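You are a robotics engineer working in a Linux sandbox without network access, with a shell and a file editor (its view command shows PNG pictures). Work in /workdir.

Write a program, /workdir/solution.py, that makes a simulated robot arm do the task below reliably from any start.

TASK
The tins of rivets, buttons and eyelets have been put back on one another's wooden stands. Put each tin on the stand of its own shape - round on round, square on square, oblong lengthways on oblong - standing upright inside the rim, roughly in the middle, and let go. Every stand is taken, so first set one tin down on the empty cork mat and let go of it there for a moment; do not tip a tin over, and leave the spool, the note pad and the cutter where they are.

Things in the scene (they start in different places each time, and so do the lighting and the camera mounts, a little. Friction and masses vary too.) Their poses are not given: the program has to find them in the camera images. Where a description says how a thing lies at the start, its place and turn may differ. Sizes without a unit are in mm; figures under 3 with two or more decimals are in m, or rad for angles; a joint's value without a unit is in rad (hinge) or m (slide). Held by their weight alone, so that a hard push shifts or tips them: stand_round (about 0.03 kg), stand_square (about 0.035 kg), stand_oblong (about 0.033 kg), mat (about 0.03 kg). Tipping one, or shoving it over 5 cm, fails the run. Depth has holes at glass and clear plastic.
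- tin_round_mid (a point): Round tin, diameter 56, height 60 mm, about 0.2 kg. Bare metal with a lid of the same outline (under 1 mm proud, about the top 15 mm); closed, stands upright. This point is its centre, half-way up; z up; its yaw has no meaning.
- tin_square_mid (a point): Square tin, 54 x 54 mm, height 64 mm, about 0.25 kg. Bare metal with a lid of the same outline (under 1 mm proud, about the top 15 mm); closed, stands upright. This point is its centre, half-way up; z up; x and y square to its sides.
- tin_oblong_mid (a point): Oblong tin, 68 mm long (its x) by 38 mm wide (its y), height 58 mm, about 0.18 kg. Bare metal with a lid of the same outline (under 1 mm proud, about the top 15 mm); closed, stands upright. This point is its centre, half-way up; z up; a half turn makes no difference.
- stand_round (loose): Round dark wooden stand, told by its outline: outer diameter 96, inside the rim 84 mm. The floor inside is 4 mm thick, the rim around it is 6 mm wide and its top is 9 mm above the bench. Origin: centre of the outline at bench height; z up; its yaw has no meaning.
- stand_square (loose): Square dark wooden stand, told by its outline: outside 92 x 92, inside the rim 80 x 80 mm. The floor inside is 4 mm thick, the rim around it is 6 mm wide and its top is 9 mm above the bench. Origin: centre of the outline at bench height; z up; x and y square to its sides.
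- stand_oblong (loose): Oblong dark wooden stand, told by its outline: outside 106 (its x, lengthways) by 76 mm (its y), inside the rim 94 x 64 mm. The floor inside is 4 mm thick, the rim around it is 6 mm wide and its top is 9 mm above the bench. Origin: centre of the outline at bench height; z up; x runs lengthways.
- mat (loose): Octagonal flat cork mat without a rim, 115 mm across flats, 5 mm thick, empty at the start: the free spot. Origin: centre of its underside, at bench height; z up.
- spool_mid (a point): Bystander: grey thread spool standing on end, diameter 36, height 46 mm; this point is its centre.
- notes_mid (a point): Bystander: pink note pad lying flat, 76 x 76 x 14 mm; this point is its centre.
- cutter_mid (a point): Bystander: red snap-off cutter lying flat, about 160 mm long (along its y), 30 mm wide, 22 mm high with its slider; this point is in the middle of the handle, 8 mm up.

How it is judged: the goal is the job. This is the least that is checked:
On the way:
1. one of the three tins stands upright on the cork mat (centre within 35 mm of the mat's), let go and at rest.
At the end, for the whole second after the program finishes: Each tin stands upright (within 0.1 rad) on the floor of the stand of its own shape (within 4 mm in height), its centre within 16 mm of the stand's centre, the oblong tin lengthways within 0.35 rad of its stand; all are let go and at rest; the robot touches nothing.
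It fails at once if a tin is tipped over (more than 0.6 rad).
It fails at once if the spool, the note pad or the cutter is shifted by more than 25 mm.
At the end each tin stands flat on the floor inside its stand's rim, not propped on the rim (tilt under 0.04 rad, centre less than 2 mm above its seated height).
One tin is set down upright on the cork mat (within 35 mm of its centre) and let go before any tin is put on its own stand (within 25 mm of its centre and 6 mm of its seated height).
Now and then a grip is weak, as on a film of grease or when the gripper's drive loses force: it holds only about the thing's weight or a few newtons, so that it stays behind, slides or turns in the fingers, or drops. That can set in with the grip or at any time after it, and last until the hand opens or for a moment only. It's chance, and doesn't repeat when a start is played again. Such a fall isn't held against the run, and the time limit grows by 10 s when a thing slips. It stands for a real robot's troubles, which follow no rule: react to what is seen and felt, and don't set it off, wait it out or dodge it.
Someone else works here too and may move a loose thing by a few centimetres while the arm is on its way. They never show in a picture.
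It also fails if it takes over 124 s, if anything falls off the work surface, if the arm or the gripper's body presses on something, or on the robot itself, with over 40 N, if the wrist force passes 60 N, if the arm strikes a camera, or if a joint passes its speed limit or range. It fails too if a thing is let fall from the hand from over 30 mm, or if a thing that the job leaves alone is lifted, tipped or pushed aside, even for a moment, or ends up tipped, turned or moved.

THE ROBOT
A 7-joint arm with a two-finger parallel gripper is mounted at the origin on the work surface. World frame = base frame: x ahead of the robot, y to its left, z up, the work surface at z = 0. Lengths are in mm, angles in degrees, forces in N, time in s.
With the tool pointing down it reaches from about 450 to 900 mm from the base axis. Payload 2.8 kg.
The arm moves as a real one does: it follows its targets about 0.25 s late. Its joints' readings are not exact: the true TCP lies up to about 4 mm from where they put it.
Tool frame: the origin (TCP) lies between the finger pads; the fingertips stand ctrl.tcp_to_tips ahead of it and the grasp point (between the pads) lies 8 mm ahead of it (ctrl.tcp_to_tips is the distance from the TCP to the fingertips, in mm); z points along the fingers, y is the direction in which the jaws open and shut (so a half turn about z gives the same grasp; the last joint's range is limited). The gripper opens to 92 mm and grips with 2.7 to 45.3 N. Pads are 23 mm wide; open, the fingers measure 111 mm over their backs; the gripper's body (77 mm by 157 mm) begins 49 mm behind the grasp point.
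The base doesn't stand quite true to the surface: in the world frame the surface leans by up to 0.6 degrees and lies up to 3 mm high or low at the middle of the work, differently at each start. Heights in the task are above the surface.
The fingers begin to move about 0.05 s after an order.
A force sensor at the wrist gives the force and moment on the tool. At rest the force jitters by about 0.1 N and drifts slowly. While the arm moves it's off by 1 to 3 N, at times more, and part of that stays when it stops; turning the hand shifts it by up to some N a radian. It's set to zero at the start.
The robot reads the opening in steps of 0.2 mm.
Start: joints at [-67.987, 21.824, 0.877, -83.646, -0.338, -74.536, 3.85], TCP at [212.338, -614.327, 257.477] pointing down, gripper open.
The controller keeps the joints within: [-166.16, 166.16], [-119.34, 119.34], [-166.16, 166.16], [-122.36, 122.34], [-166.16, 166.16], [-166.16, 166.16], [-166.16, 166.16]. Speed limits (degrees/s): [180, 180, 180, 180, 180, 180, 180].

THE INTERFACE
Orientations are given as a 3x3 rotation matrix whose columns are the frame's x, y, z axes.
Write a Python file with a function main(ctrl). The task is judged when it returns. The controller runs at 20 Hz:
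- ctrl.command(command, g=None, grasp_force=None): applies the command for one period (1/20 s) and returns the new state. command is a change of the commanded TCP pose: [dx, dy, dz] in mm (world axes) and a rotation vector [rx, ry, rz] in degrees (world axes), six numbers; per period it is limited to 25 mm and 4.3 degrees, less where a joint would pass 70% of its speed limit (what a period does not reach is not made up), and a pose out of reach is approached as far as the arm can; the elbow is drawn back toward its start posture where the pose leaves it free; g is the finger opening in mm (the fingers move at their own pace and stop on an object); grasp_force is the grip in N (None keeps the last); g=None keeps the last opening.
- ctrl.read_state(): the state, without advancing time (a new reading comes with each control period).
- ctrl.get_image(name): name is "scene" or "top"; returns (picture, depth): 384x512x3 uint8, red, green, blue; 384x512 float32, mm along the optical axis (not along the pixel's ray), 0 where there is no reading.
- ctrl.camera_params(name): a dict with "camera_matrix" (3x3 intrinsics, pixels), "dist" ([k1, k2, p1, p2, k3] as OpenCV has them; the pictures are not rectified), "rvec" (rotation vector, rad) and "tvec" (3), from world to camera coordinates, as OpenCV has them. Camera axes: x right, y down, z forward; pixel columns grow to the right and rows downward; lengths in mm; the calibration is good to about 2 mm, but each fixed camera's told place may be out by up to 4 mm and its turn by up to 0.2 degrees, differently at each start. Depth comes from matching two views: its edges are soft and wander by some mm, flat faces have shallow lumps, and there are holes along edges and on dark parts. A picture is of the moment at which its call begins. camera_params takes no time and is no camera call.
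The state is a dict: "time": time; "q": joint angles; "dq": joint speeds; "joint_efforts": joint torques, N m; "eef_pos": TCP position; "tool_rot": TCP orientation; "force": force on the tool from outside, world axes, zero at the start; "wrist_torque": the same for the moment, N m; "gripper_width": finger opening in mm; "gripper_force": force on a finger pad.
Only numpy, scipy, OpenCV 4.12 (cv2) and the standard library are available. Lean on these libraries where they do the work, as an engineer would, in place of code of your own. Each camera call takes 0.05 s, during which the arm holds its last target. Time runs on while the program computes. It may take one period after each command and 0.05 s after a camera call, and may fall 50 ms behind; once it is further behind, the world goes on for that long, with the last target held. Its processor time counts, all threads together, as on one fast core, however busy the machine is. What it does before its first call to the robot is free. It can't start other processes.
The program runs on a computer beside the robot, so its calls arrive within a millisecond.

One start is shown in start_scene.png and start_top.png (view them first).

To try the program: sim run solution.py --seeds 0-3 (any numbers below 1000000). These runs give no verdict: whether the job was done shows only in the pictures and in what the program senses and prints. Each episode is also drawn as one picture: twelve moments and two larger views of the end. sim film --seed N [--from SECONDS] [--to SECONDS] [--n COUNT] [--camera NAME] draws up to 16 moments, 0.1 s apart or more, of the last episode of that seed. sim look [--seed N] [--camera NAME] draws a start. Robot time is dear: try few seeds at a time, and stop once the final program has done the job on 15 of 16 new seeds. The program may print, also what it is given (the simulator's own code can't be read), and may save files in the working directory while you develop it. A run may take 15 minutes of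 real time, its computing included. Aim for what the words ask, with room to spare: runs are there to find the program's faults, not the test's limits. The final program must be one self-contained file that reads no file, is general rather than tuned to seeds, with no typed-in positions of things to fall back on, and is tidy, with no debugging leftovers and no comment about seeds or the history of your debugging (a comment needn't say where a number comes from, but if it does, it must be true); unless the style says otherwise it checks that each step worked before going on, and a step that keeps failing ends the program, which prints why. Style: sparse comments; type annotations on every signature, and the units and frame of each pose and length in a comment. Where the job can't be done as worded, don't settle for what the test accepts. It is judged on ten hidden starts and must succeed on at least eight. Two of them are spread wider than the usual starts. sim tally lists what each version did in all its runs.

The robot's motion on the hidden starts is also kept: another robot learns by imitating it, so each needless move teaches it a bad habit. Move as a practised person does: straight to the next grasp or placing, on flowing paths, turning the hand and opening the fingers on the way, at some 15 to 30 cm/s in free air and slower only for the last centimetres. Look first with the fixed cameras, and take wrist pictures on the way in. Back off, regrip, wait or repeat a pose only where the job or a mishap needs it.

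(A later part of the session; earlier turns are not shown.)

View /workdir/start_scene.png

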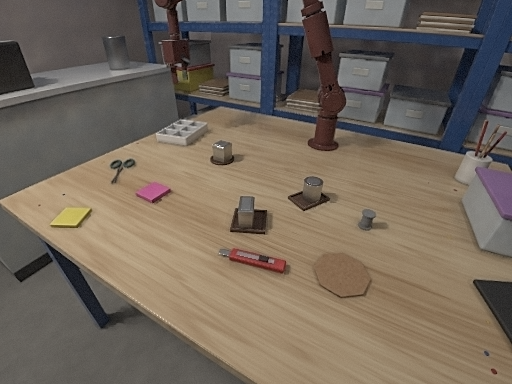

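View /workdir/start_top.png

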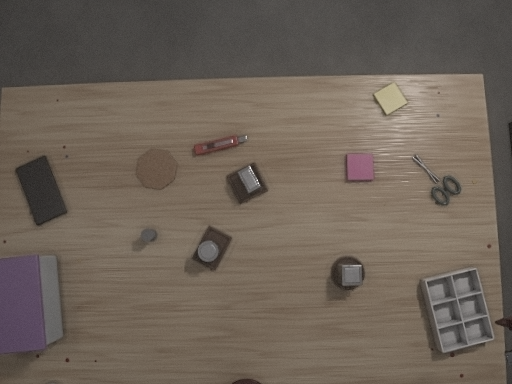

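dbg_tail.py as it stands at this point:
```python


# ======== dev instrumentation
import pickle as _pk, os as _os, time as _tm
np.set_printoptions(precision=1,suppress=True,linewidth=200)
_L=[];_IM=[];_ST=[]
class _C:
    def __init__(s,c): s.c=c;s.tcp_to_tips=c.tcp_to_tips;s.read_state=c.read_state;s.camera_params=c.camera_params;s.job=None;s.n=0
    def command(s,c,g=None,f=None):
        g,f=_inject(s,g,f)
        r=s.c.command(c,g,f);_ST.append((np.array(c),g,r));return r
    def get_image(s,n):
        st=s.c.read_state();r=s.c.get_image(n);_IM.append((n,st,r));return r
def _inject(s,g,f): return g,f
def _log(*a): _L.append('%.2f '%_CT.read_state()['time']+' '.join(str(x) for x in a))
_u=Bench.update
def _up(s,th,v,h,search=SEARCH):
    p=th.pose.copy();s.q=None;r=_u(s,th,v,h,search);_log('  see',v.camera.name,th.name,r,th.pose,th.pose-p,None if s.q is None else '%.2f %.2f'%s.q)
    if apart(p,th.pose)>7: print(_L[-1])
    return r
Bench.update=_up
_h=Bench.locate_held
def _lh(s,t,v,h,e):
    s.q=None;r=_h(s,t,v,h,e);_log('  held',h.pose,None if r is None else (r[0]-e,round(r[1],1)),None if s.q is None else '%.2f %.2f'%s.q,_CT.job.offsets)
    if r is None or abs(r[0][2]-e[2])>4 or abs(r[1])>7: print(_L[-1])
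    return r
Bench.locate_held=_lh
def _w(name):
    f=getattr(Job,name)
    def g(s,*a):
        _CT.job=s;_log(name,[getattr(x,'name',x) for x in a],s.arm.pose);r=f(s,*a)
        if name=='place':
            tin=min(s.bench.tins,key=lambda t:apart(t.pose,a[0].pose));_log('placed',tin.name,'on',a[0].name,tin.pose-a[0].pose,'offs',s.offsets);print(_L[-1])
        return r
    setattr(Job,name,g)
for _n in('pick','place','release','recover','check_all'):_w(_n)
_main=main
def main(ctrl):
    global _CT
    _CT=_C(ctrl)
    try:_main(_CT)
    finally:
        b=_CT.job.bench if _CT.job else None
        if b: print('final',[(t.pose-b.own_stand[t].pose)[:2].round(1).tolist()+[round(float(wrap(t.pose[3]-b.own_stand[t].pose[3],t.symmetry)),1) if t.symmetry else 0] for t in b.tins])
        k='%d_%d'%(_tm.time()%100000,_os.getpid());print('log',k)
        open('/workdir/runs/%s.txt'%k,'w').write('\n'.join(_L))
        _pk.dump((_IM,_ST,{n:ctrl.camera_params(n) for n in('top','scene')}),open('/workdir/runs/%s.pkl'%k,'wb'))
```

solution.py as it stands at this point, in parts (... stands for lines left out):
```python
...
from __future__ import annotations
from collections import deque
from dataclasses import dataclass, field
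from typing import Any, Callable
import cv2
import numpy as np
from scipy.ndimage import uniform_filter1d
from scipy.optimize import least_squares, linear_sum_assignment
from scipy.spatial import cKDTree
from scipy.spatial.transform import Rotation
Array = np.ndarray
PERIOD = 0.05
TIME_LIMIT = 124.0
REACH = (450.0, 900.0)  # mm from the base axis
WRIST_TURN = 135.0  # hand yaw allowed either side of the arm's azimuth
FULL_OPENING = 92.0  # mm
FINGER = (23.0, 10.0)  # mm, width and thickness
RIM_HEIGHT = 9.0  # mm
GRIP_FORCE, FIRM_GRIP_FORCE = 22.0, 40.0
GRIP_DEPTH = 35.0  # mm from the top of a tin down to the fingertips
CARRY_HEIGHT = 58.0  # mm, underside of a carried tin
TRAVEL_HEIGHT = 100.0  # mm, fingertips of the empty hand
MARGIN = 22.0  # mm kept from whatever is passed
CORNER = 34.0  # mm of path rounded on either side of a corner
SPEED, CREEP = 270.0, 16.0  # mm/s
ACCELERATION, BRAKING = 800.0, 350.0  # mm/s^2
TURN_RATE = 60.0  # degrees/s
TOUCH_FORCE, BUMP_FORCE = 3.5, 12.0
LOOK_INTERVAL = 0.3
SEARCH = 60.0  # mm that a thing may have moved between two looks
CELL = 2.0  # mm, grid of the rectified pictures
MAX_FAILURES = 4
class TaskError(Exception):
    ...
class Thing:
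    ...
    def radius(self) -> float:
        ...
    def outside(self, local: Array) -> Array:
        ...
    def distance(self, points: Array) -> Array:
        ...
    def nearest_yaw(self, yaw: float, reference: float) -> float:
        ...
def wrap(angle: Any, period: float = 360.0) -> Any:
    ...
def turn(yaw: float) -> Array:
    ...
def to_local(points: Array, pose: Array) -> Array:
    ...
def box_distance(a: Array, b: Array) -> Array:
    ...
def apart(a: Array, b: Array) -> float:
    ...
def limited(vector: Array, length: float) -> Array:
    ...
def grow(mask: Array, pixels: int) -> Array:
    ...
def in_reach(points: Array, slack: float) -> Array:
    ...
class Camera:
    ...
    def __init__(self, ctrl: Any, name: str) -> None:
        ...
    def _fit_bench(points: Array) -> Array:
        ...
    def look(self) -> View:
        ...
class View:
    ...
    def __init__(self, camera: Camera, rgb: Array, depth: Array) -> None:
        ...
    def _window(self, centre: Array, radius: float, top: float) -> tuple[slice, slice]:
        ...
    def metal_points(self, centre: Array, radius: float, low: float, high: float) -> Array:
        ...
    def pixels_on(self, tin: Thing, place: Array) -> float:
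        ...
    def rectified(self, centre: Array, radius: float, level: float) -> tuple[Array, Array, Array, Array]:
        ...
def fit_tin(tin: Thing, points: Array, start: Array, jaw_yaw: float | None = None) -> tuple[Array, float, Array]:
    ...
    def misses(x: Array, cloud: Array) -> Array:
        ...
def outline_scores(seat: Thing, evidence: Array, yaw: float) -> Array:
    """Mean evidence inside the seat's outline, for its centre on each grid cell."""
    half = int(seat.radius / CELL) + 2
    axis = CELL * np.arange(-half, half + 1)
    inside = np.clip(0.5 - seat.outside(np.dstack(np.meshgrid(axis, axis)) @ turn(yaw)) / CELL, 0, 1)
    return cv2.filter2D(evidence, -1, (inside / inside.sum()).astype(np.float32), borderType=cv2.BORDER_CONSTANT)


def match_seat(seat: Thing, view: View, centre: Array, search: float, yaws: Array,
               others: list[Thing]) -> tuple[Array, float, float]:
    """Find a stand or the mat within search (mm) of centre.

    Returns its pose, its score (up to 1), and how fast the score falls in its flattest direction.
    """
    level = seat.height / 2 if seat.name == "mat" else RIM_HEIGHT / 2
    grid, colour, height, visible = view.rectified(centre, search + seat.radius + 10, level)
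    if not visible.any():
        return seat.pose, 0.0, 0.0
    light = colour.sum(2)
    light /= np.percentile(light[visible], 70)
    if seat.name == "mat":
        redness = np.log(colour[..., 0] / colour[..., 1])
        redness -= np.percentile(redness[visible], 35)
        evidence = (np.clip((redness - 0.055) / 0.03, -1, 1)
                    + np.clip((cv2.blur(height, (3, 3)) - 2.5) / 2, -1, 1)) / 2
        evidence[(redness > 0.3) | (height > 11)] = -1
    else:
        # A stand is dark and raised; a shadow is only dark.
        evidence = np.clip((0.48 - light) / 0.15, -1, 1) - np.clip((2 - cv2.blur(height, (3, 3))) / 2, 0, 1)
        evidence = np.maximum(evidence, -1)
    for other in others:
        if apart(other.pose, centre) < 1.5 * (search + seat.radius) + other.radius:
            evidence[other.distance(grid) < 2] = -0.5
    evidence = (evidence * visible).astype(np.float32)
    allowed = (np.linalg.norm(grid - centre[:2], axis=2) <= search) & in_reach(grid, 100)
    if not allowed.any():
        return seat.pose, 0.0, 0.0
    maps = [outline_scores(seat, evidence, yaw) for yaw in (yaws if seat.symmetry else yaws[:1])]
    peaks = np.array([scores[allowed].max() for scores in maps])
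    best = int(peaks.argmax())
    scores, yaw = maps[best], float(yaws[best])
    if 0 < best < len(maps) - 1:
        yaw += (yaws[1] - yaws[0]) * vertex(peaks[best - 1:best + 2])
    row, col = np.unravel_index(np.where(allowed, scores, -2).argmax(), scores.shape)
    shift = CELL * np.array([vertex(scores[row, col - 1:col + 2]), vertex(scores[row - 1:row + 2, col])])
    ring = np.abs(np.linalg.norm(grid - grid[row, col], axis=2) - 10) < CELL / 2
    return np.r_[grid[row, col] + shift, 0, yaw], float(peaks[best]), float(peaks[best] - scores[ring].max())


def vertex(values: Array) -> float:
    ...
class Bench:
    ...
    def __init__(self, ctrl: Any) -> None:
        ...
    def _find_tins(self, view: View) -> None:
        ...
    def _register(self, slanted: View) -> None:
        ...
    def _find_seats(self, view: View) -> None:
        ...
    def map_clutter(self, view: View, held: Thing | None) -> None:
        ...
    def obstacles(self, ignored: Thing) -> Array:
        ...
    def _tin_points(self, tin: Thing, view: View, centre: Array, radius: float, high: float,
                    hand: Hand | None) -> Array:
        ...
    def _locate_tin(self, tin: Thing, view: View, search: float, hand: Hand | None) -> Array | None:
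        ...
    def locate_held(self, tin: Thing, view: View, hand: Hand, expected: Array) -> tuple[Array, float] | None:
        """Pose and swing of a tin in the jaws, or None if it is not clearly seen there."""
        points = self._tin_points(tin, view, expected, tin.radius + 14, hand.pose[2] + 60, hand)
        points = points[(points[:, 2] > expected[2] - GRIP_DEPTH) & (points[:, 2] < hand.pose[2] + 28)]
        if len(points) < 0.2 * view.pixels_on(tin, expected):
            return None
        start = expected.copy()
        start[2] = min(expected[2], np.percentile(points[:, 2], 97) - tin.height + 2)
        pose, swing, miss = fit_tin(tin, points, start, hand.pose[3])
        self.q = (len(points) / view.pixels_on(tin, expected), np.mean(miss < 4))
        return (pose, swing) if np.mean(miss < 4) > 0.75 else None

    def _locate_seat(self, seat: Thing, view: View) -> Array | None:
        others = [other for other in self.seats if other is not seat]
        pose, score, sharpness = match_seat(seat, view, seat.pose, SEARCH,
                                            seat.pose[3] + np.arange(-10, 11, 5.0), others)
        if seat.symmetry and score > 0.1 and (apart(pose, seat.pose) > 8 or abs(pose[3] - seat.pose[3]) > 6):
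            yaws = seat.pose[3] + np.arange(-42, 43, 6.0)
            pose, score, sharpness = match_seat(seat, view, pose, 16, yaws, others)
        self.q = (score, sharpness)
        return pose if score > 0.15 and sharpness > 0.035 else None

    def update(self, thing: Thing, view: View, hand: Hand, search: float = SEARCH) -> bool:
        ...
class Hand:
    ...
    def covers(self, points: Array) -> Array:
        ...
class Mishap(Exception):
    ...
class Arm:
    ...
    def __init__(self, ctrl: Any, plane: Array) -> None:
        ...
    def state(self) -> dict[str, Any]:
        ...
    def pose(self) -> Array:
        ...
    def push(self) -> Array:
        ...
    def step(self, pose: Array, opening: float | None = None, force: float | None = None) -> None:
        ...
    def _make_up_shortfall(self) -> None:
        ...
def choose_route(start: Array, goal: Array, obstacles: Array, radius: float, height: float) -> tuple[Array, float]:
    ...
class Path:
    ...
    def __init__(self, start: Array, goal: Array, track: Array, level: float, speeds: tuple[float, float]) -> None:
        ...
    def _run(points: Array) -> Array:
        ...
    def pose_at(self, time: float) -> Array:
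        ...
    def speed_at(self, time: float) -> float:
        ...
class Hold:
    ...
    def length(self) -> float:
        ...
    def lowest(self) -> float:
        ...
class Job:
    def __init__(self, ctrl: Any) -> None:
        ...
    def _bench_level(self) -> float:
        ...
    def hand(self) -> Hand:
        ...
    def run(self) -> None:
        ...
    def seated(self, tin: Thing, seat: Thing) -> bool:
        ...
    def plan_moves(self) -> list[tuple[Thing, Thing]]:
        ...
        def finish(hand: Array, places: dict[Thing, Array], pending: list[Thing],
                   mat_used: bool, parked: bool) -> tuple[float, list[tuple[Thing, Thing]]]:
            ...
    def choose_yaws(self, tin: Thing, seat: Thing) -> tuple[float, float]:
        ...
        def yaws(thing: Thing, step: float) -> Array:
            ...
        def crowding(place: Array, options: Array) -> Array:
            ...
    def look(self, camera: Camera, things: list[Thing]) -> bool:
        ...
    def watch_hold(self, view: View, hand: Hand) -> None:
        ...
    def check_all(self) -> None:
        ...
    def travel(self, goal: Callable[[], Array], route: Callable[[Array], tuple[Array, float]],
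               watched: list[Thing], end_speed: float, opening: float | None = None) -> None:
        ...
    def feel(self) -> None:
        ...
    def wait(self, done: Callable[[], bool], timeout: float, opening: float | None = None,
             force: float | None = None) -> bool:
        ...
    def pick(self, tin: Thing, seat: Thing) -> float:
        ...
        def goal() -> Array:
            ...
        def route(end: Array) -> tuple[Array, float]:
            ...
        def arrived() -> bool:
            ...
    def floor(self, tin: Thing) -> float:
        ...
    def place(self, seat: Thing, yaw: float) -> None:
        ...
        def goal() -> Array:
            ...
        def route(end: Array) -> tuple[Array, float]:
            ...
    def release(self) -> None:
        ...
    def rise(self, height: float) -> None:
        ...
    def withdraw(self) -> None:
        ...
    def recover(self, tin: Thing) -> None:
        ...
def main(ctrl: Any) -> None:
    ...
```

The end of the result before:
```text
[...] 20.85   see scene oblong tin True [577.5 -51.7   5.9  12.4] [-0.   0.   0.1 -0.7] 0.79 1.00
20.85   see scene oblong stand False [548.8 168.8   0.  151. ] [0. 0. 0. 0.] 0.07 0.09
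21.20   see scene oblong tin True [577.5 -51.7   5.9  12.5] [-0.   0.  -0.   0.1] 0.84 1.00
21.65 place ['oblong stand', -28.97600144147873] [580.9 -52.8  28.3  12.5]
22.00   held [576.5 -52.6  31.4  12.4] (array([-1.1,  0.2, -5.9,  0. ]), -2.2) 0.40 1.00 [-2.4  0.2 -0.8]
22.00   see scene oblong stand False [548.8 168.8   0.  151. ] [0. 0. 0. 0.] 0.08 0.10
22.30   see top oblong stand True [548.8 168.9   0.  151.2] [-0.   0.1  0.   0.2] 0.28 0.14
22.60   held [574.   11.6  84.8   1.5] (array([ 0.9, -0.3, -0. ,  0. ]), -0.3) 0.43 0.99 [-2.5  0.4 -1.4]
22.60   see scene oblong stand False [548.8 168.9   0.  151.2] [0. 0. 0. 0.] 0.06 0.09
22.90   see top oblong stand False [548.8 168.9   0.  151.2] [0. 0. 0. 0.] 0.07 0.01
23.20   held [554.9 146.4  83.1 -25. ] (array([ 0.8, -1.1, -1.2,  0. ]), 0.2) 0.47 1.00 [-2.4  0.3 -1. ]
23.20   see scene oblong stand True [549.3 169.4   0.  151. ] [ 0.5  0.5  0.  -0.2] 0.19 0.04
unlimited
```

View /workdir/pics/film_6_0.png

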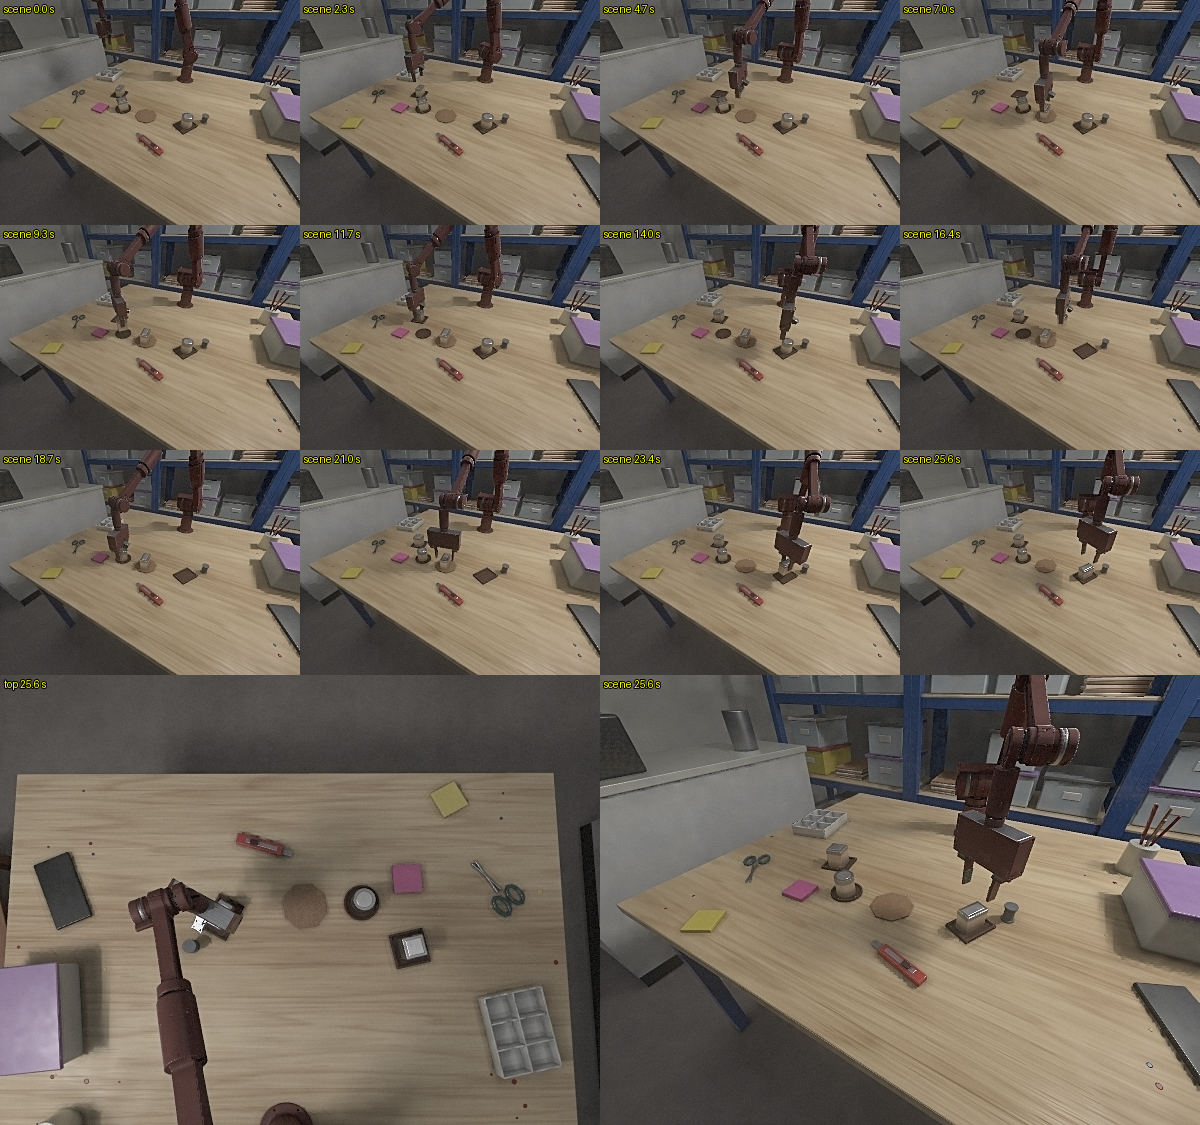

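```bash
cd /workdir; python3 - <<'E'
s=open('dbg_tail.py').read()
s=s.replace("_IM.append((n,st,r));return r","_IM.append((n,st,r,_ctx(s)));return r")
s=s.replace("def _inject","""def _ctx(s):
    j=s.job
    if not j: return None
    h=j.hand
    return dict(poses=[t.pose.copy() for t in j.bench.tins+j.bench.seats],hand=(h.pose,h.opening),offs=j.offsets.copy(),hold=j.hold and (j.bench.tins.index(j.hold.tin),j.hold.yaw,j.hold.hang))
def _inject""")
s=s.replace("""        _pk.dump((_IM,_ST,""","""        for i in range(0,len(_IM),10): _pk.dump(_IM[i:i+10],open('/workdir/runs/%s.im%03d'%(k,i),'wb'))
        _pk.dump((_ST,""")
open('dbg_tail.py','w').write(s)
E
rm runs/*; cat solution.py dbg_tail.py > dbg.py; sim run dbg.py --seeds 0,4,5 | grep -v "  held"
```

```text
seed 0: ran (26.86 s, 0.51 s of it while the program computed)
  peaks (forces smoothed over 0.04 s; joint_speed as a share of its limit): {'wrist_N': 7.55, 'joint_speed': 0.44}
  printed:
    6.42 placed oblong tin on mat [ 1.9 -1.4  1.6 13.5] offs [-2.7  0.1 -0.2]
    11.22 placed square tin on square stand [ 2.7 -1.   3.3 89.6] offs [-2.8  0.6 -2.8]
    18.43 placed round tin on round stand [  2.5  -0.8   1.8 -71.1] offs [-2.8  0.8 -2.3]
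    24.38 placed oblong tin on oblong stand [   1.1   -1.4    0.3 -180.1] offs [-2.8  0.2 -0.7]
    Every tin stands on its own stand.
    final [[2.4, -0.4, 0], [3.8, -0.8, -0.6], [0.6, -1.6, -0.2]]
    log 15526_6470
seed 4: ran (39.03 s, 0.68 s of it while the program computed)
  peaks (forces smoothed over 0.04 s; joint_speed as a share of its limit): {'wrist_N': 8.27, 'joint_speed': 0.2}
  printed:
    7.67 placed oblong tin on mat [  0.7  -2.6   1.8 159.2] offs [-0.8 -1.7  3.8]
    square tin to square stand: the square stand is not where it was
    12.12   see scene square tin True [525.9  13.    1.1 152.5] [ -1.9  53.1 -59.9  -6. ] 0.77 1.00
    15.67 placed square tin on square stand [ 2.8  0.7  5.5 90.7] offs [-1.2 -1.6 -2.3]
    round tin to round stand: the round stand is not where it was
    21.32   see scene round tin True [ 438.4 -115.9    0.9  -18.8] [-23.7 -46.5 -59.8   0. ] 0.57 1.00
    24.82 placed round tin on round stand [  0.6  -2.1   6.1 -12.7] offs [-1.5 -1.5 -0.1]
    31.12 placed oblong tin on oblong stand [ -0.5  -1.7   1.4 181.3] offs [-1.5 -1.   0.3]
    32.25   see top square stand True [589.3  73.2   0.   60.1] [  7.8  22.3   0.  -11.2] 0.16 0.11
    36.55 placed square tin on square stand [-0.5 -0.7  1.8 89.4] offs [-2.  -1.6  0.5]
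    Every tin stands on its own stand.
    final [[-0.9, -6.7, 0], [-0.5, -1.7, -0.3], [0.7, -2.2, 1.9]]
    log 15552_6471
seed 5: ran (27.52 s, 0.47 s of it while the program computed)
  peaks (forces smoothed over 0.04 s; joint_speed as a share of its limit): {'wrist_N': 15.01, 'joint_speed': 0.45}
  printed:
    7.21 placed round tin on mat [ -1.9  -1.2   5.4 -70.9] offs [-3.  -1.2  0. ]
    13.11 placed oblong tin on oblong stand [-2.  -2.   1.  -0.1] offs [-3.2  0.3  0.1]
    19.51 placed square tin on square stand [  2.5  -1.5   1.4 -90.6] offs [-3.2 -0.3 -1.6]
    25.01 placed round tin on round stand [  2.   -1.2   0.8 -20. ] offs [-3.2 -0.3 -3. ]
    Every tin stands on its own stand.
    final [[2.1, -1.4, 0], [2.5, -1.0, -0.4], [-1.3, -1.1, 1.2]]
    log 15521_6472
seed 0 drawn, picture: /workdir/pics/film_9_0.png
seed 4 drawn, picture: /workdir/pics/film_9_4.png
seed 5 drawn, picture: /workdir/pics/film_9_5.png
3 run
```

```bash
cd /workdir; cat > rp.py <<'E'
import pickle,glob,numpy as np,cv2,solution as S
np.set_printoptions(precision=1,suppress=True,linewidth=170)
class C:
    def __init__(s,P,ims):s.P=P;s.ims=ims
    def camera_params(s,n):return s.P[n]
    def get_image(s,n):return [i for i in s.ims if i[0]==n][0][2]
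def load(k):
    ST,P=pickle.load(open('runs/%s.pkl'%k,'rb'));ims=sum([pickle.load(open(f,'rb')) for f in sorted(glob.glob('runs/%s.im*'%k))],[])
    return S.Bench(C(P,ims)),ims,ST
def frames(b,ims):
    for n,st,r,c in ims:
        if not c: continue
        for t,p in zip(b.tins+b.seats,c['poses']):t.pose=p.copy()
        yield n,st,S.View(getattr(b,n),*r),S.Hand(*c['hand']),c
keys=lambda:[f[5:-4] for f in sorted(glob.glob('runs/*.pkl'))]
E
cat > t2.py <<'E'
from rp import *
rows=[]
cm=lambda a:cv2.applyColorMap(np.clip(a*255,0,255).astype('u1'),cv2.COLORMAP_TURBO)
for k in keys():
    b,ims,_=load(k);cells={'top':[],'scene':[]}
    for n,st,v,h,c in frames(b,ims):
        for s in b.stands:
            if min(S.apart(s.pose,t.pose) for t in b.tins)>60:
                g,col,ht,vis=v.rectified(s.pose,90,4.5);l=col.sum(2)
                if vis.mean()<.5: continue
                l/=np.percentile(l[vis],70);r=np.log(col[...,0]/col[...,1]);r-=np.percentile(r[vis],35)
                cells[n].append(np.vstack([np.clip(col[...,::-1]*1.4,0,255).astype('u1'),cm(l)*vis[...,None],cm(r*2+.3),cm(ht/15+.3)]))
    rows.append(np.hstack([cells[n][int(i)] for n,m in(('scene',11),('top',4)) for i in np.linspace(0,len(cells[n])-1,m)]))
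cv2.imwrite('a.png',cv2.resize(np.vstack(rows),None,fx=1.3,fy=1.3))
E
python3 t2.py
```

View /workdir/a.png

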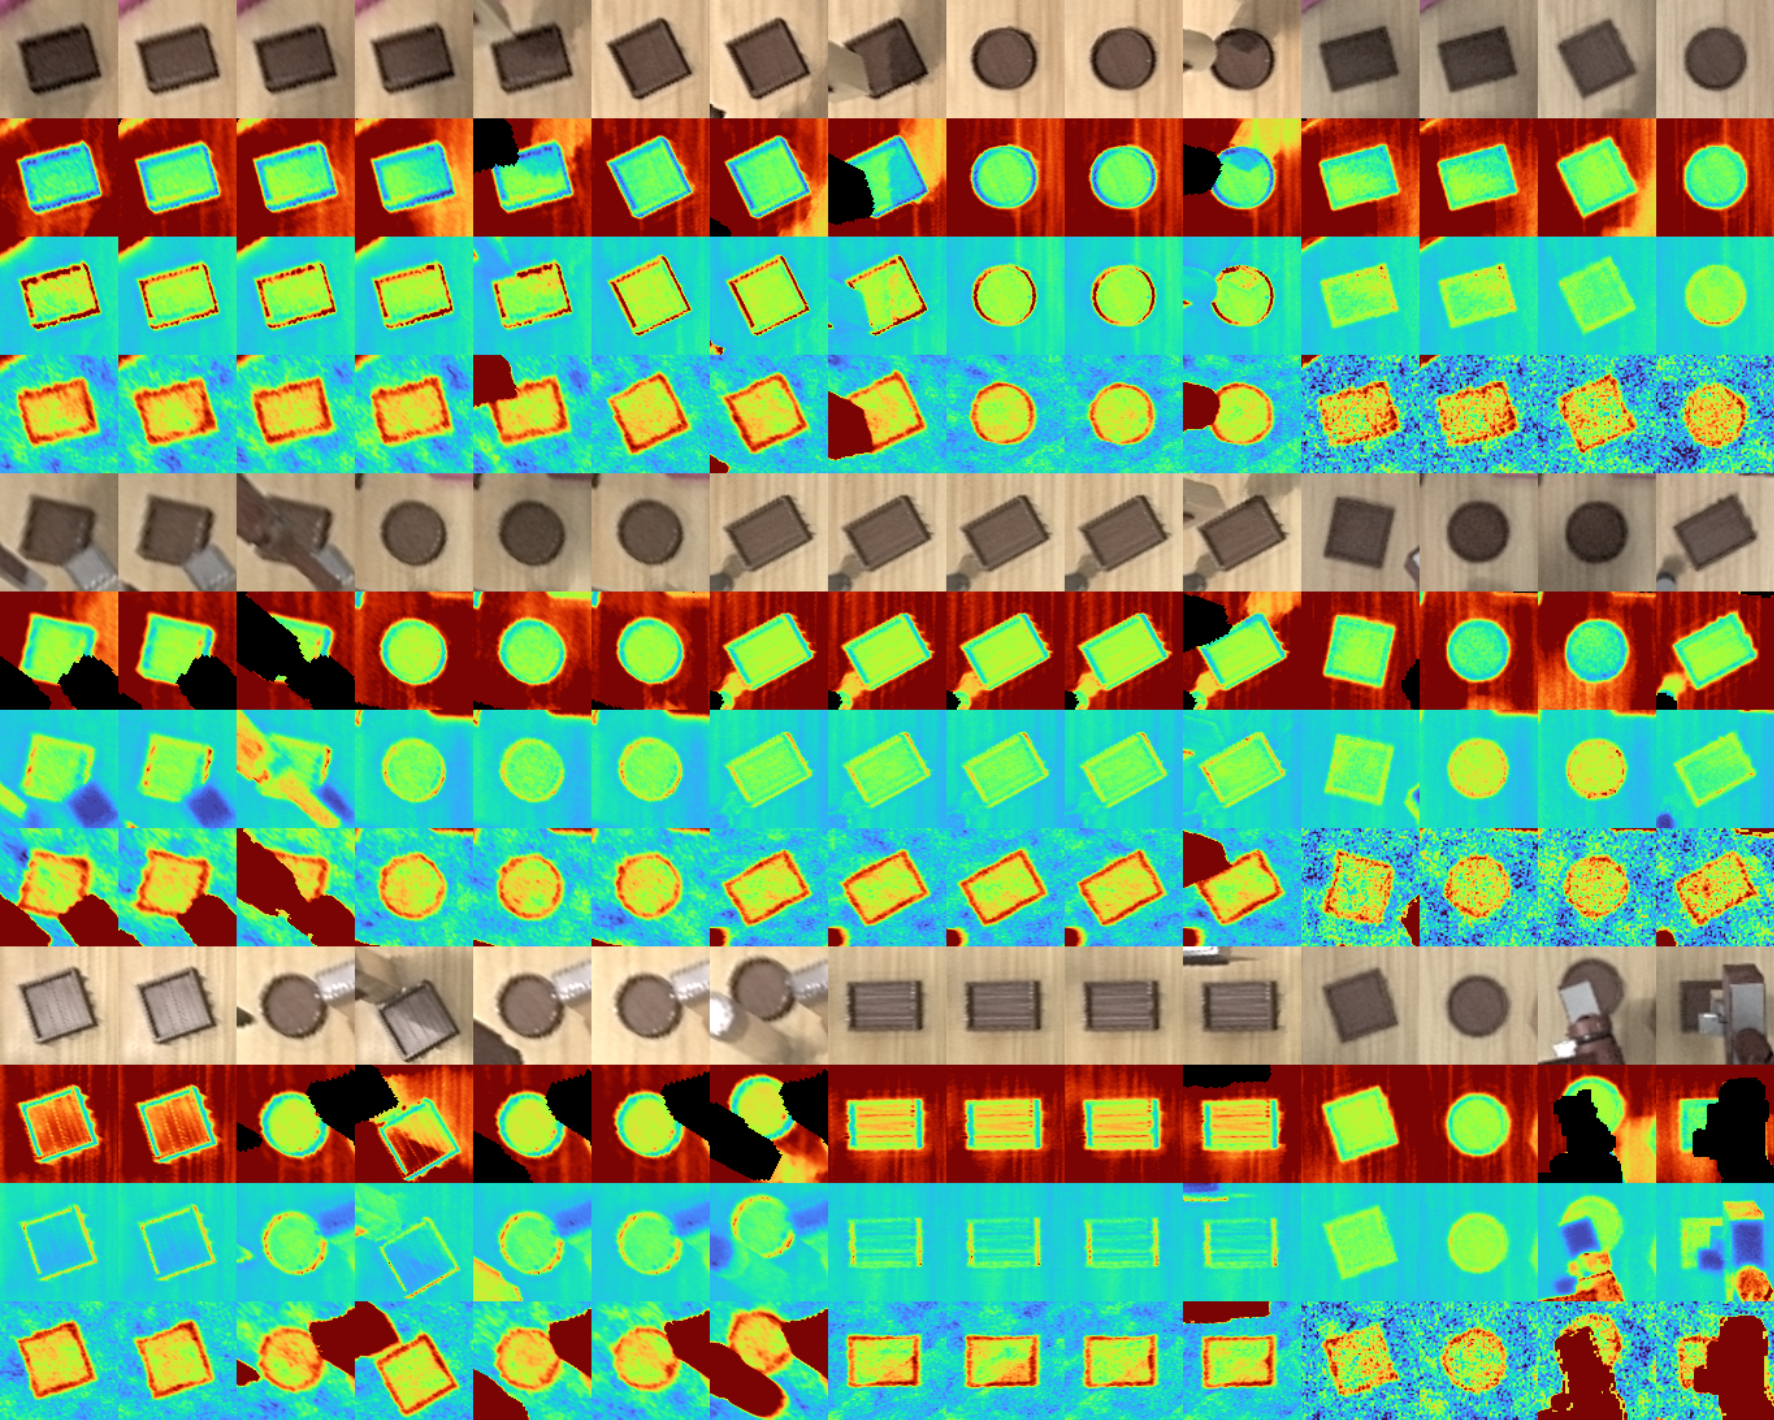

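```bash
cd /workdir; python3 - <<'E'
s=open('solution.py').read()
a=s.index("    light = colour.sum(2)");b=s.index("    for other in others:")
s=s[:a]+'''    smooth = cv2.blur(height, (3, 3))
    raised = np.clip((smooth - np.percentile(smooth[visible], 35) - 2.8) / 2, -1, 1)
    if seat.name == "mat":
        redness = np.log(colour[..., 0] / colour[..., 1])
        redness -= np.percentile(redness[visible], 35)
        evidence = (raised + np.clip((redness - 0.055) / 0.03, -1, 1)) / 2
        evidence[(redness > 0.3) | (height > 11)] = -1
    else:
        # Shadows are dark too, and glare can make a stand bright, so height counts for more.
        light = colour.sum(2)
        dark = np.clip((0.68 - light / np.percentile(light[visible], 65)) / 0.15, -1, 1)
        evidence = 0.55 * raised + 0.45 * dark
'''+s[b:]
s=s.replace('''    """Mean evidence inside the seat's outline, for its centre on each grid cell."""''','''    """Mean evidence inside the seat's outline, most of all near its edge, for its centre on each grid cell."""''')
s=s.replace('''    inside = np.clip(0.5 - seat.outside(np.dstack(np.meshgrid(axis, axis)) @ turn(yaw)) / CELL, 0, 1)
''','''    distance = seat.outside(np.dstack(np.meshgrid(axis, axis)) @ turn(yaw))
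    inside = np.interp(distance, [-16, -10, -CELL / 2, CELL / 2], [0.35, 1, 1, 0])
''')
open('solution.py','w').write(s)
E
cat > t3.py <<'E'
from rp import *
import sys
for k in keys():
    b,ims,_=load(k);print(k,b.scores.round(2).tolist(),b.mat_score);p0=[s.pose.copy() for s in b.seats]
    out={}
    for n,st,v,h,c in frames(b,ims):
        for s,p in zip(b.seats,p0):s.pose=p.copy()
        for s in b.seats:
            r=b._locate_seat(s,v)
            out.setdefault((s.name,n),[]).append((st['time'],*(r-s.pose if r is not None else [np.nan]*4),*b.q))
    for key,o in out.items():
        o=np.array(o);ok=~np.isnan(o[:,1]);m=np.median(o[ok,1:5],0)
        bad=ok&((np.hypot(*(o[:,1:3]-m[:2]).T)>3)|(abs(o[:,4]-m[3])>4))
        print(key,'%d/%d'%(ok.sum(),len(o)),m,o[ok,1:5].std(0),'q',np.percentile(o[ok,5],[5,50]).round(2).tolist(),np.percentile(o[ok,6],[5,50]).round(2).tolist(),[(round(x[0],1),x[[1,2,4]].round().tolist(),x[5:].round(2).tolist()) for x in o[bad][:3]].__str__().replace('np.float64',''),bad.sum())
E
python3 t3.py
cat > t4.py <<'E'
from rp import *
rows=[]
for k in keys():
    b,ims,_=load(k);cells=[]
    for n,st,v,h,c in frames(b,ims):
        if n=='scene' and c['hold']:
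            i,yaw,hang=c['hold'];t=b.tins[i]
            e=h.pose+np.r_[c['offs'][2]*S.turn(h.pose[3])[:,0],-(t.height-35),yaw]
            w=v._window(e,60,150);A=v.points[w].reshape(-1,3);A=A[(np.hypot(*(A[:,:2]-e[:2]).T)<60)&(A[:,2]>8)]
            P=b._tin_points(t,v,e,t.radius+14,h.pose[2]+60,h)
            im=np.full((330,150,3),255,'u1')
            for Q,col in((A,(190,190,190)),(P,(0,0,200))):
                L=S.to_local(Q,np.r_[e[:3],h.pose[3]]);z=Q[:,2]-e[2]
                for (x,y),zz in zip(L,z):
                    cv2.circle(im,(int(75+1.5*x),int(150-1.5*zz)),0,col);cv2.circle(im,(int(75+1.5*x),int(250-1.5*y)),0,col)
            cv2.line(im,(0,150),(150,150),(0,160,0));cv2.line(im,(0,150-int(1.5*t.height)),(150,150-int(1.5*t.height)),(0,160,0));cv2.putText(im,'%s %d'%(t.name[:3],e[2]),(0,325),0,.5,(0,0,0))
            cells.append(im)
    rows.append(np.hstack([cells[int(i)] for i in np.linspace(0,len(cells)-1,12)]))
cv2.imwrite('a.png',np.vstack(rows))
E
python3 t4.py
```

View /workdir/a.png

```text
15521_6472 [[0.39, 0.44, 0.58], [0.35, 0.21, 0.15], [0.39, 0.57, 0.37]] 0.8191539645195007
('round stand', 'scene') 60/60 [ -0.6  -0.8   0.  -10. ] [1.  0.5 0.  0. ] q [0.48, 0.5] [0.1, 0.11] [] 0
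('square stand', 'scene') 60/60 [ 0.6 -0.2  0.  -1. ] [1.4 0.7 0.  0.5] q [0.5, 0.52] [0.06, 0.08] [((10.8), [-3.0, -1.0, -2.0], [0.95, 0.14]), ((11.1), [-2.0, -2.0, -1.0], [0.96, 0.14]), ((11.4), [-2.0, -1.0, -2.0], [0.96, 0.14])] 9
('oblong stand', 'scene') 60/60 [-0.2 -1.1  0.  -1.8] [0.6 1.2 0.  1. ] q [0.56, 0.62] [0.05, 0.08] [((4.8), [-1.0, -4.0, -0.0], [0.95, 0.12]), ((9.3), [-1.0, -4.0, -1.0], [0.95, 0.12]), ((11.4), [1.0, -5.0, 0.0], [0.77, 0.08])] 3
('mat', 'scene') 51/60 [ -2.   -1.8   0.  -10. ] [0.4 0.3 0.  0. ] q [0.47, 0.51] [0.06, 0.07] [] 0
('round stand', 'top') 4/5 [ -0.5  -0.3   0.  -10. ] [0.5 0.9 0.  0. ] q [0.24, 0.36] [0.06, 0.16] [] 0
('square stand', 'top') 4/5 [ 0.1 -0.1  0.  -0.3] [0.6 0.4 0.  0.2] q [0.51, 0.55] [0.15, 0.19] [] 0
('oblong stand', 'top') 5/5 [-0.1 -0.2  0.  -1. ] [0.3 0.9 0.  0.4] q [0.36, 0.46] [0.08, 0.15] [] 0
('mat', 'top') 5/5 [ -0.9  -0.    0.  -10. ] [1.1 1.5 0.  0. ] q [0.23, 0.4] [0.05, 0.09] [((9.6), [-1.0, -3.0, -10.0], [0.3, 0.09])] 1
15526_6470 [[0.32, 0.35, 0.59], [0.35, 0.22, 0.11], [0.32, 0.53, 0.33]] 0.8619472980499268
('round stand', 'scene') 54/54 [  0.    1.9   0.  -10. ] [0.7 0.6 0.  0. ] q [0.47, 0.52] [0.09, 0.1] [] 0
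('square stand', 'scene') 46/54 [-2.1 -2.2  0.   0.7] [1.8 2.1 0.  3.2] q [0.25, 0.51] [0.04, 0.07] [((4.5), [-5.0, -3.0, 1.0], [0.76, 0.08]), ((4.8), [-5.0, -3.0, 1.0], [0.75, 0.09]), ((5.1), [-5.0, -2.0, 2.0], [0.74, 0.09])] 12
('oblong stand', 'scene') 54/54 [ 2.3  0.   0.  -1.1] [1.3 0.3 0.  0.5] q [0.58, 0.59] [0.08, 0.09] [((19.6), [-1.0, -1.0, 0.0], [0.93, 0.13]), ((19.9), [-1.0, -1.0, -0.0], [0.92, 0.13]), ((21.7), [-1.0, -0.0, -0.0], [0.92, 0.13])] 3
('mat', 'scene') 54/54 [  0.7   0.1   0.  -10. ] [0.3 0.3 0.  0. ] q [0.46, 0.48] [0.07, 0.08] [] 0
('round stand', 'top') 11/11 [ -0.2   0.8   0.  -10. ] [1.1 0.5 0.  0. ] q [0.17, 0.48] [0.06, 0.22] [] 0
('square stand', 'top') 9/11 [-1.5  0.3  0.   0.3] [0.1 0.4 0.  0.3] q [0.49, 0.5] [0.14, 0.16] [] 0
('oblong stand', 'top') 10/11 [ 0.6 -0.7  0.  -0. ] [0.7 1.  0.  0.7] q [0.27, 0.57] [0.07, 0.15] [] 0
('mat', 'top') 9/11 [  0.6   0.3   0.  -10. ] [0.3 0.2 0.  0. ] q [0.35, 0.38] [0.14, 0.16] [] 0
15552_6471 [[0.4, 0.43, 0.59], [0.31, 0.2, 0.14], [0.38, 0.52, 0.31]] 0.8132597208023071
('round stand', 'scene') 61/68 [ -3.3  -0.7   0.  -10. ] [ 3.5 12.1  0.   0. ] q [0.3, 0.49] [0.04, 0.1] [((0.7), [0.0, 1.0, -10.0], [0.51, 0.09]), ((1.3), [0.0, 1.0, -10.0], [0.5, 0.09]), ((1.9), [1.0, 2.0, -10.0], [0.51, 0.07])] 40
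('square stand', 'scene') 68/68 [  8.2  25.1   0.  -11.9] [ 3.7 11.4  0.   5.3] q [0.45, 0.48] [0.07, 0.09] [((0.7), [1.0, 0.0, -1.0], [0.5, 0.09]), ((1.3), [1.0, 1.0, -1.0], [0.49, 0.11]), ((1.9), [1.0, 0.0, -1.0], [0.49, 0.13])] 22
('oblong stand', 'scene') 68/68 [-0.3  1.5  0.   0.1] [1.6 0.2 0.  0.4] q [0.51, 0.54] [0.06, 0.07] [((19.2), [-4.0, 1.0, -0.0], [0.7, 0.14]), ((19.8), [-3.0, 2.0, 0.0], [0.69, 0.14]), ((21.3), [-4.0, 2.0, -0.0], [0.76, 0.14])] 19
('mat', 'scene') 68/68 [ -0.9   0.4   0.  -10. ] [0.4 0.4 0.  0. ] q [0.49, 0.51] [0.05, 0.07] [] 0
('round stand', 'top') 21/24 [ -5.8 -23.7   0.  -10. ] [ 2.6 12.   0.   0. ] q [0.35, 0.47] [0.1, 0.19] [((4.5), [0.0, 0.0, -10.0], [0.35, 0.18]), ((11.1), [-1.0, -0.0, -10.0], [0.86, 0.19]), ((12.0), [-2.0, 0.0, -10.0], [0.83, 0.25])] 9
('square stand', 'top') 20/24 [  8.3  22.4   0.  -11.8] [3.1 9.2 0.  4.8] q [0.32, 0.45] [0.08, 0.15] [((8.3), [0.0, 0.0, -0.0], [0.88, 0.26]), ((9.7), [1.0, -0.0, -0.0], [0.85, 0.23]), ((10.5), [1.0, -0.0, 1.0], [0.79, 0.24])] 4
('oblong stand', 'top') 24/24 [-0.1 -0.3  0.  -0.7] [0.7 0.9 0.  0.7] q [0.32, 0.59] [0.05, 0.18] [] 0
('mat', 'top') 21/24 [  0.1   0.1   0.  -10. ] [0.4 0.4 0.  0. ] q [0.42, 0.49] [0.14, 0.17] [] 0
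```

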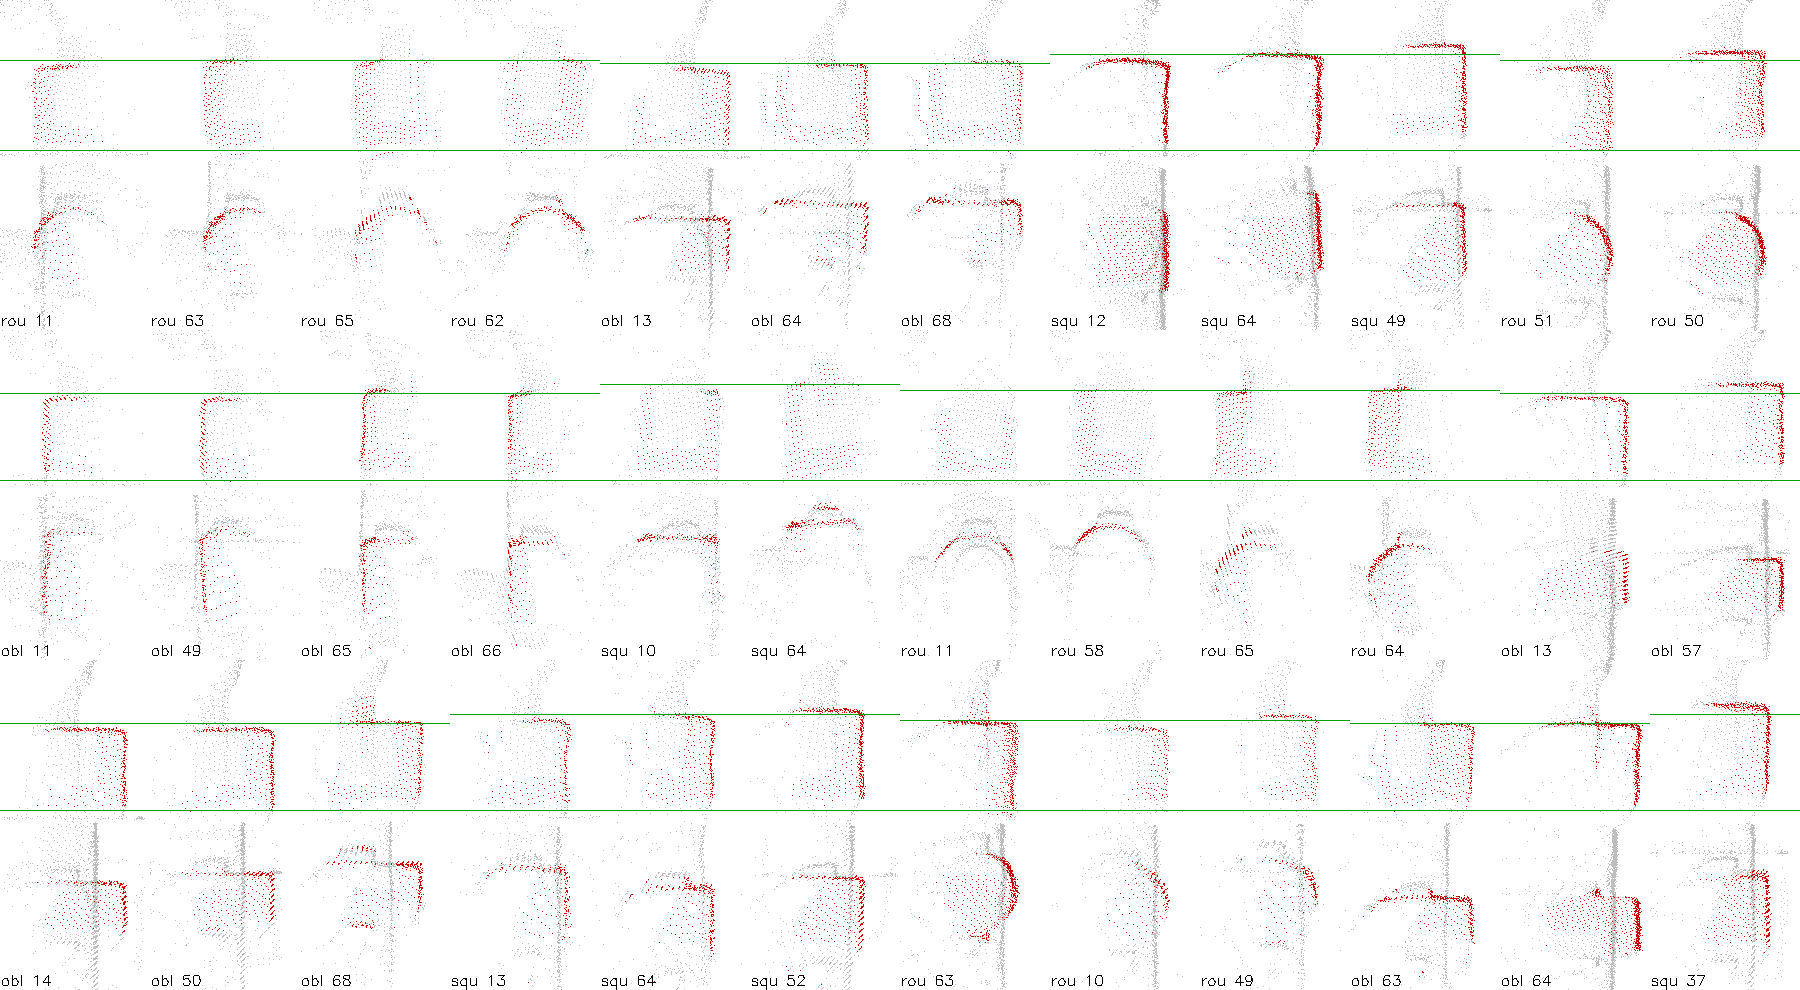

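```bash
cd /workdir; python3 - <<'E'
s=open('solution.py').read()
s=s.replace("(points[:, 2] < hand.pose[2] + 28)]","(points[:, 2] < hand.pose[2] + GRIP_DEPTH + 12)]")
s=s.replace("hand.pose[2] + 60, hand)","hand.pose[2] + 75, hand)")
s=s.replace("else RIM_HEIGHT / 2","else 0.6 * RIM_HEIGHT").replace("score > 0.15 and sharpness > 0.035","score > 0.25 and sharpness > 0.045")
s=s.replace("start[2] = min(expected[2], np.percentile(points[:, 2], 97) - tin.height + 2)","start[2] = np.percentile(points[:, 2], 95) - tin.height")
open('solution.py','w').write(s)
E
cat > t5.py <<'E'
from rp import *
for k in keys():
    b,ims,ST=load(k);T=np.array([s[2]['time'] for s in ST]);X=np.array([s[2]['eef_pos'] for s in ST]);V=np.gradient(X,T,axis=0)
    for n,st,v,h,c in frames(b,ims):
        if n=='scene' and c['hold']:
            i,yaw,hang=c['hold'];t=b.tins[i]
            e=h.pose+np.r_[-c['offs'][:2],-(t.height-35),yaw];b.q=(0,0)
            r=b.locate_held(t,v,h,e);j=np.argmin(abs(T-st['time']))
            print(t.name[:3],'%.2f'%st['time'],e.round(),'v',V[j].round(),r and (r[0][:3]-e[:3],round(r[1],1)),np.round(b.q,2).tolist())
E
python3 t5.py
```

```text
rou 3.86 [ 580. -334.   12.  -71.] v [-20.  12.  57.] (array([-0.1, -0.2, -4.4]), 2.1) [0.46, 1.0]
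rou 4.16 [ 578. -326.   52.  -71.] v [-22.  64. 122.] (array([-0.5, -4.3, -5.2]), 3.4) [0.49, 0.99]
rou 4.46 [ 559. -265.   63.  -71.] v [-80. 231.  24.] (array([  2.5, -13.2,  -1.2]), -1.1) [0.44, 0.99]
rou 4.76 [ 532. -189.   64.  -71.] v [-98. 252.  -2.] (array([  2. , -13.8,  -0.6]), 0.3) [0.38, 1.0]
rou 5.06 [ 503. -115.   66.  -71.] v [-94. 255.  14.] (array([  2.6, -14.4,  -1.3]), 2.0) [0.41, 0.94]
rou 5.36 [474. -39.  65. -71.] v [-95. 258.  -9.] (array([  1.9, -14.3,   0.2]), 0.6) [0.35, 0.92]
rou 5.71 [440.  50.  63. -71.] v [-97. 252.  -2.] (array([  1.5, -14.6,  -0.5]), -0.8) [0.43, 0.93]
rou 6.06 [414. 119.  57. -71.] v [-60. 157. -42.] (array([-1.2, -9. ,  3.8]), -4.3) [0.42, 0.93]
obl 10.16 [576. -10.  14. 151.] v [-17.  -3.  73.] (array([-1.3, -0.2, -4.4]), -2.0) [0.73, 1.0]
obl 10.46 [580. -26.  50. 152.] v [ 11. -98. 106.] (array([-3.5,  5.3, -3.7]), -1.9) [0.76, 0.99]
obl 10.76 [583. -87.  64. 154.] v [  12. -244.   35.] (array([-4.1, 13. , -1.6]), 0.0) [0.71, 0.98]
obl 11.06 [ 586. -165.   67.  158.] v [  10. -272.    4.] (array([-3.3, 14. , -0.1]), -0.1) [0.72, 0.99]
obl 11.36 [ 588. -245.   68.  162.] v [  10. -255.   -1.] (array([-3. , 13.5,  1. ]), -1.5) [0.82, 0.97]
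obl 11.66 [ 588. -308.   60.  164.] v [   3. -161.  -63.] (array([-3.1,  9.2,  4. ]), -1.6) [0.84, 0.99]
squ 17.01 [601. 167.  12.  14.] v [-11.  -6.  62.] (array([-4.6, -1.3, -5. ]), -1.9) [0.96, 1.0]
squ 17.31 [602. 154.  51.  12.] v [ -3. -86. 113.] (array([-4.8,  5.4, -5.7]), 0.3) [0.98, 1.0]
squ 17.61 [597.  97.  64.  -0.] v [ -28. -224.   20.] (array([-2.9,  9.7, -0.8]), -1.0) [0.93, 0.99]
squ 17.91 [588.  30.  66. -16.] v [ -27. -213.   -4.] (array([-3.1, 10.3,  0.1]), 0.3) [0.78, 0.99]
squ 18.21 [583. -12.  49. -25.] v [ -17.  -80. -102.] (array([-4.3,  3.3,  5.4]), 0.2) [0.65, 1.0]
rou 22.46 [403. 136.  15. -26.] v [-9. -7. 72.] (array([-5.8,  1.2, -5.5]), 0.1) [0.73, 1.0]
rou 22.76 [421. 141.  51. -26.] v [104.  22. 107.] (array([-11.6,  -0.5,  -5.6]), -1.0) [0.73, 1.0]
rou 23.06 [481. 149.  67. -26.] v [240.  39.  29.] (array([-18.4,  -0.5,  -2. ]), -1.6) [0.76, 1.0]
rou 23.36 [554. 160.  69. -26.] v [222.  33.  -2.] (array([-16.7,  -0.1,  -0.6]), -0.3) [0.75, 1.0]
rou 23.66 [595. 166.  51. -26.] v [  88.   15. -101.] (array([-9.6, -0.1,  5. ]), -1.0) [0.74, 1.0]
obl 3.58 [ 456. -318.   12.   12.] v [-17.  12.  60.] (array([-2.7, -0.4, -3.9]), -0.2) [0.73, 1.0]
obl 3.88 [ 465. -307.   50.   12.] v [ 30. 101. 113.] (array([-3.8, -4.6, -4.7]), -0.2) [0.7, 0.99]
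obl 4.17 [ 474. -247.   63.   12.] v [ 48. 246.  23.] (array([ -5.5, -10.8,  -1.4]), 1.5) [0.75, 0.96]
obl 4.47 [ 497. -170.   65.   12.] v [ 90. 246.   6.] (array([ -7.8, -11.6,   1.3]), -1.6) [0.67, 0.97]
obl 4.78 [ 533. -105.   66.   12.] v [143. 201.   3.] (array([-9.6, -9.7, -0.4]), 1.1) [0.53, 0.99]
obl 5.08 [568. -64.  55.  12.] v [ 89.  99. -74.] (array([-7.5, -4.5,  5.1]), 3.1) [0.37, 1.0]
squ 9.03 [ 585. -203.   11.  144.] v [-24.   6.  57.] (array([-3.4,  1.9, -3.8]), -4.0) [0.37, 0.99]
squ 9.62 [ 543. -257.   64.  128.] v [-144. -155.   24.] (array([6.3, 6.8, 1.3]), 1.4) [0.44, 0.79]
squ 10.22 [ 474. -331.   45.  104.] v [ -50.  -41. -110.] (array([-0.5,  4. ,  5.5]), -2.3) [0.62, 1.0]
rou 15.07 [546. 169.  12. -77.] v [-22.  -8.  62.] None [0, 0]
rou 15.68 [507. 108.  59. -77.] v [-122. -212.   15.] (array([ 2.4, 13.8, -0.5]), -0.3) [0.25, 1.0]
rou 16.27 [474. -42.  65. -77.] v [  16. -260.    4.] (array([-4.5, 16.2,  0.2]), 5.4) [0.35, 0.91]
rou 16.57 [ 504. -115.   66.  -77.] v [ 134. -227.    1.] (array([-9. , 13.1, -0.7]), 4.5) [0.46, 0.85]
rou 16.93 [ 557. -181.   65.  -77.] v [ 143. -149.  -16.] (array([-9.8, 10.5,  0.4]), 1.0) [0.58, 0.93]
rou 17.27 [ 585. -204.   35.  -77.] v [  43.  -25. -110.] (array([-5.2,  4.1,  4.6]), 0.2) [0.47, 1.0]
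obl 21.73 [580. -53.  13.  13.] v [-2. -0. 69.] (array([-4. ,  0.1, -3.7]), -0.8) [0.82, 1.0]
obl 22.32 [576.  23.  64.  -1.] v [-19. 239.  32.] (array([ -2.3, -11.4,   0.2]), -1.7) [0.84, 0.97]
obl 22.93 [557. 152.  57. -26.] v [-15. 139. -62.] (array([-2.6, -5.9,  5.5]), 0.2) [0.85, 1.0]
obl 5.02 [581.  64.  14. 160.] v [  1. -21.  74.] (array([ 2.1, -2. , -4.4]), -1.0) [0.83, 1.0]
obl 5.32 [584.  44.  51. 160.] v [   4. -104.  107.] (array([ 2.1,  2.3, -4.5]), 0.3) [0.82, 0.99]
obl 5.62 [583. -16.  64. 160.] v [  -3. -241.   25.] (array([ 2.3,  9.9, -0.4]), -0.7) [0.88, 0.82]
obl 5.92 [582. -93.  68. 160.] v [  -7. -247.    7.] (array([2.5, 9.3, 1.2]), -2.5) [0.9, 0.85]
obl 6.22 [ 580. -144.   56.  160.] v [  -1. -124.  -81.] (array([3.2, 3.3, 5.2]), -0.5) [0.67, 0.99]
squ 10.22 [ 436. -178.   14.  154.] v [-17.   7.  68.] (array([-2.2, -0.4, -4.2]), -1.9) [0.62, 1.0]
squ 10.82 [ 480. -116.   65.  155.] v [136. 200.  28.] (array([-10.5, -10.1,  -1.5]), -1.5) [0.73, 0.95]
squ 13.97 [523.  11.   9. 153.] v [-23.  -6.  66.] (array([-2.7, -0.6, -5.2]), -1.6) [0.63, 0.99]
squ 14.57 [578.  45.  52. 160.] v [105.  80. -50.] (array([-7.8, -5.2,  2.3]), -0.2) [0.79, 0.99]
rou 18.57 [566. 284.  12. -19.] v [-21. -13.  60.] (array([-1. , -1.8, -5.8]), -1.8) [0.89, 1.0]
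rou 19.17 [545. 216.  63. -19.] v [ -80. -232.   22.] (array([ 1.1, 10.7, -1.7]), -2.2) [0.82, 0.96]
rou 19.77 [497.  63.  67. -19.] v [ -73. -258.    4.] (array([ 1.3, 11.1, -1.4]), -0.9) [0.63, 0.96]
rou 23.12 [ 436. -113.   10.  -19.] v [-17.   2.  71.] (array([-1.1,  0.7, -5.7]), -2.3) [0.45, 0.99]
rou 23.73 [ 446. -164.   50.  -19.] v [  -7. -117.  -53.] (array([-0.5,  4.3,  2.8]), -1.7) [0.48, 0.98]
obl 27.48 [ 580. -156.   14.  159.] v [-19.   7.  69.] (array([ 0.8, -1.1, -4.6]), -1.6) [0.73, 1.0]
obl 28.07 [631. -97.  63. 161.] v [141. 203.  12.] (array([ -7.6, -11. ,  -0.5]), -2.2) [0.91, 0.95]
obl 28.68 [684.  49.  65. 168.] v [ 27. 259.   3.] (array([ -1.9, -12.5,  -0.7]), -2.0) [0.92, 0.92]
obl 29.32 [637. 215.  64. 177.] v [-137.  234.    2.] (array([  6.1, -10.7,  -0.8]), -1.5) [1.04, 0.98]
squ 34.75 [583.  53.  12. 162.] v [-25.  -6.  59.] (array([-0.4, -2.9, -1.3]), -4.6) [0.79, 1.0]
squ 35.35 [595.  76.  37. 152.] v [ 11.  46. -71.] (array([-2.4, -6. ,  5.5]), -1.9) [0.74, 1.0]
```

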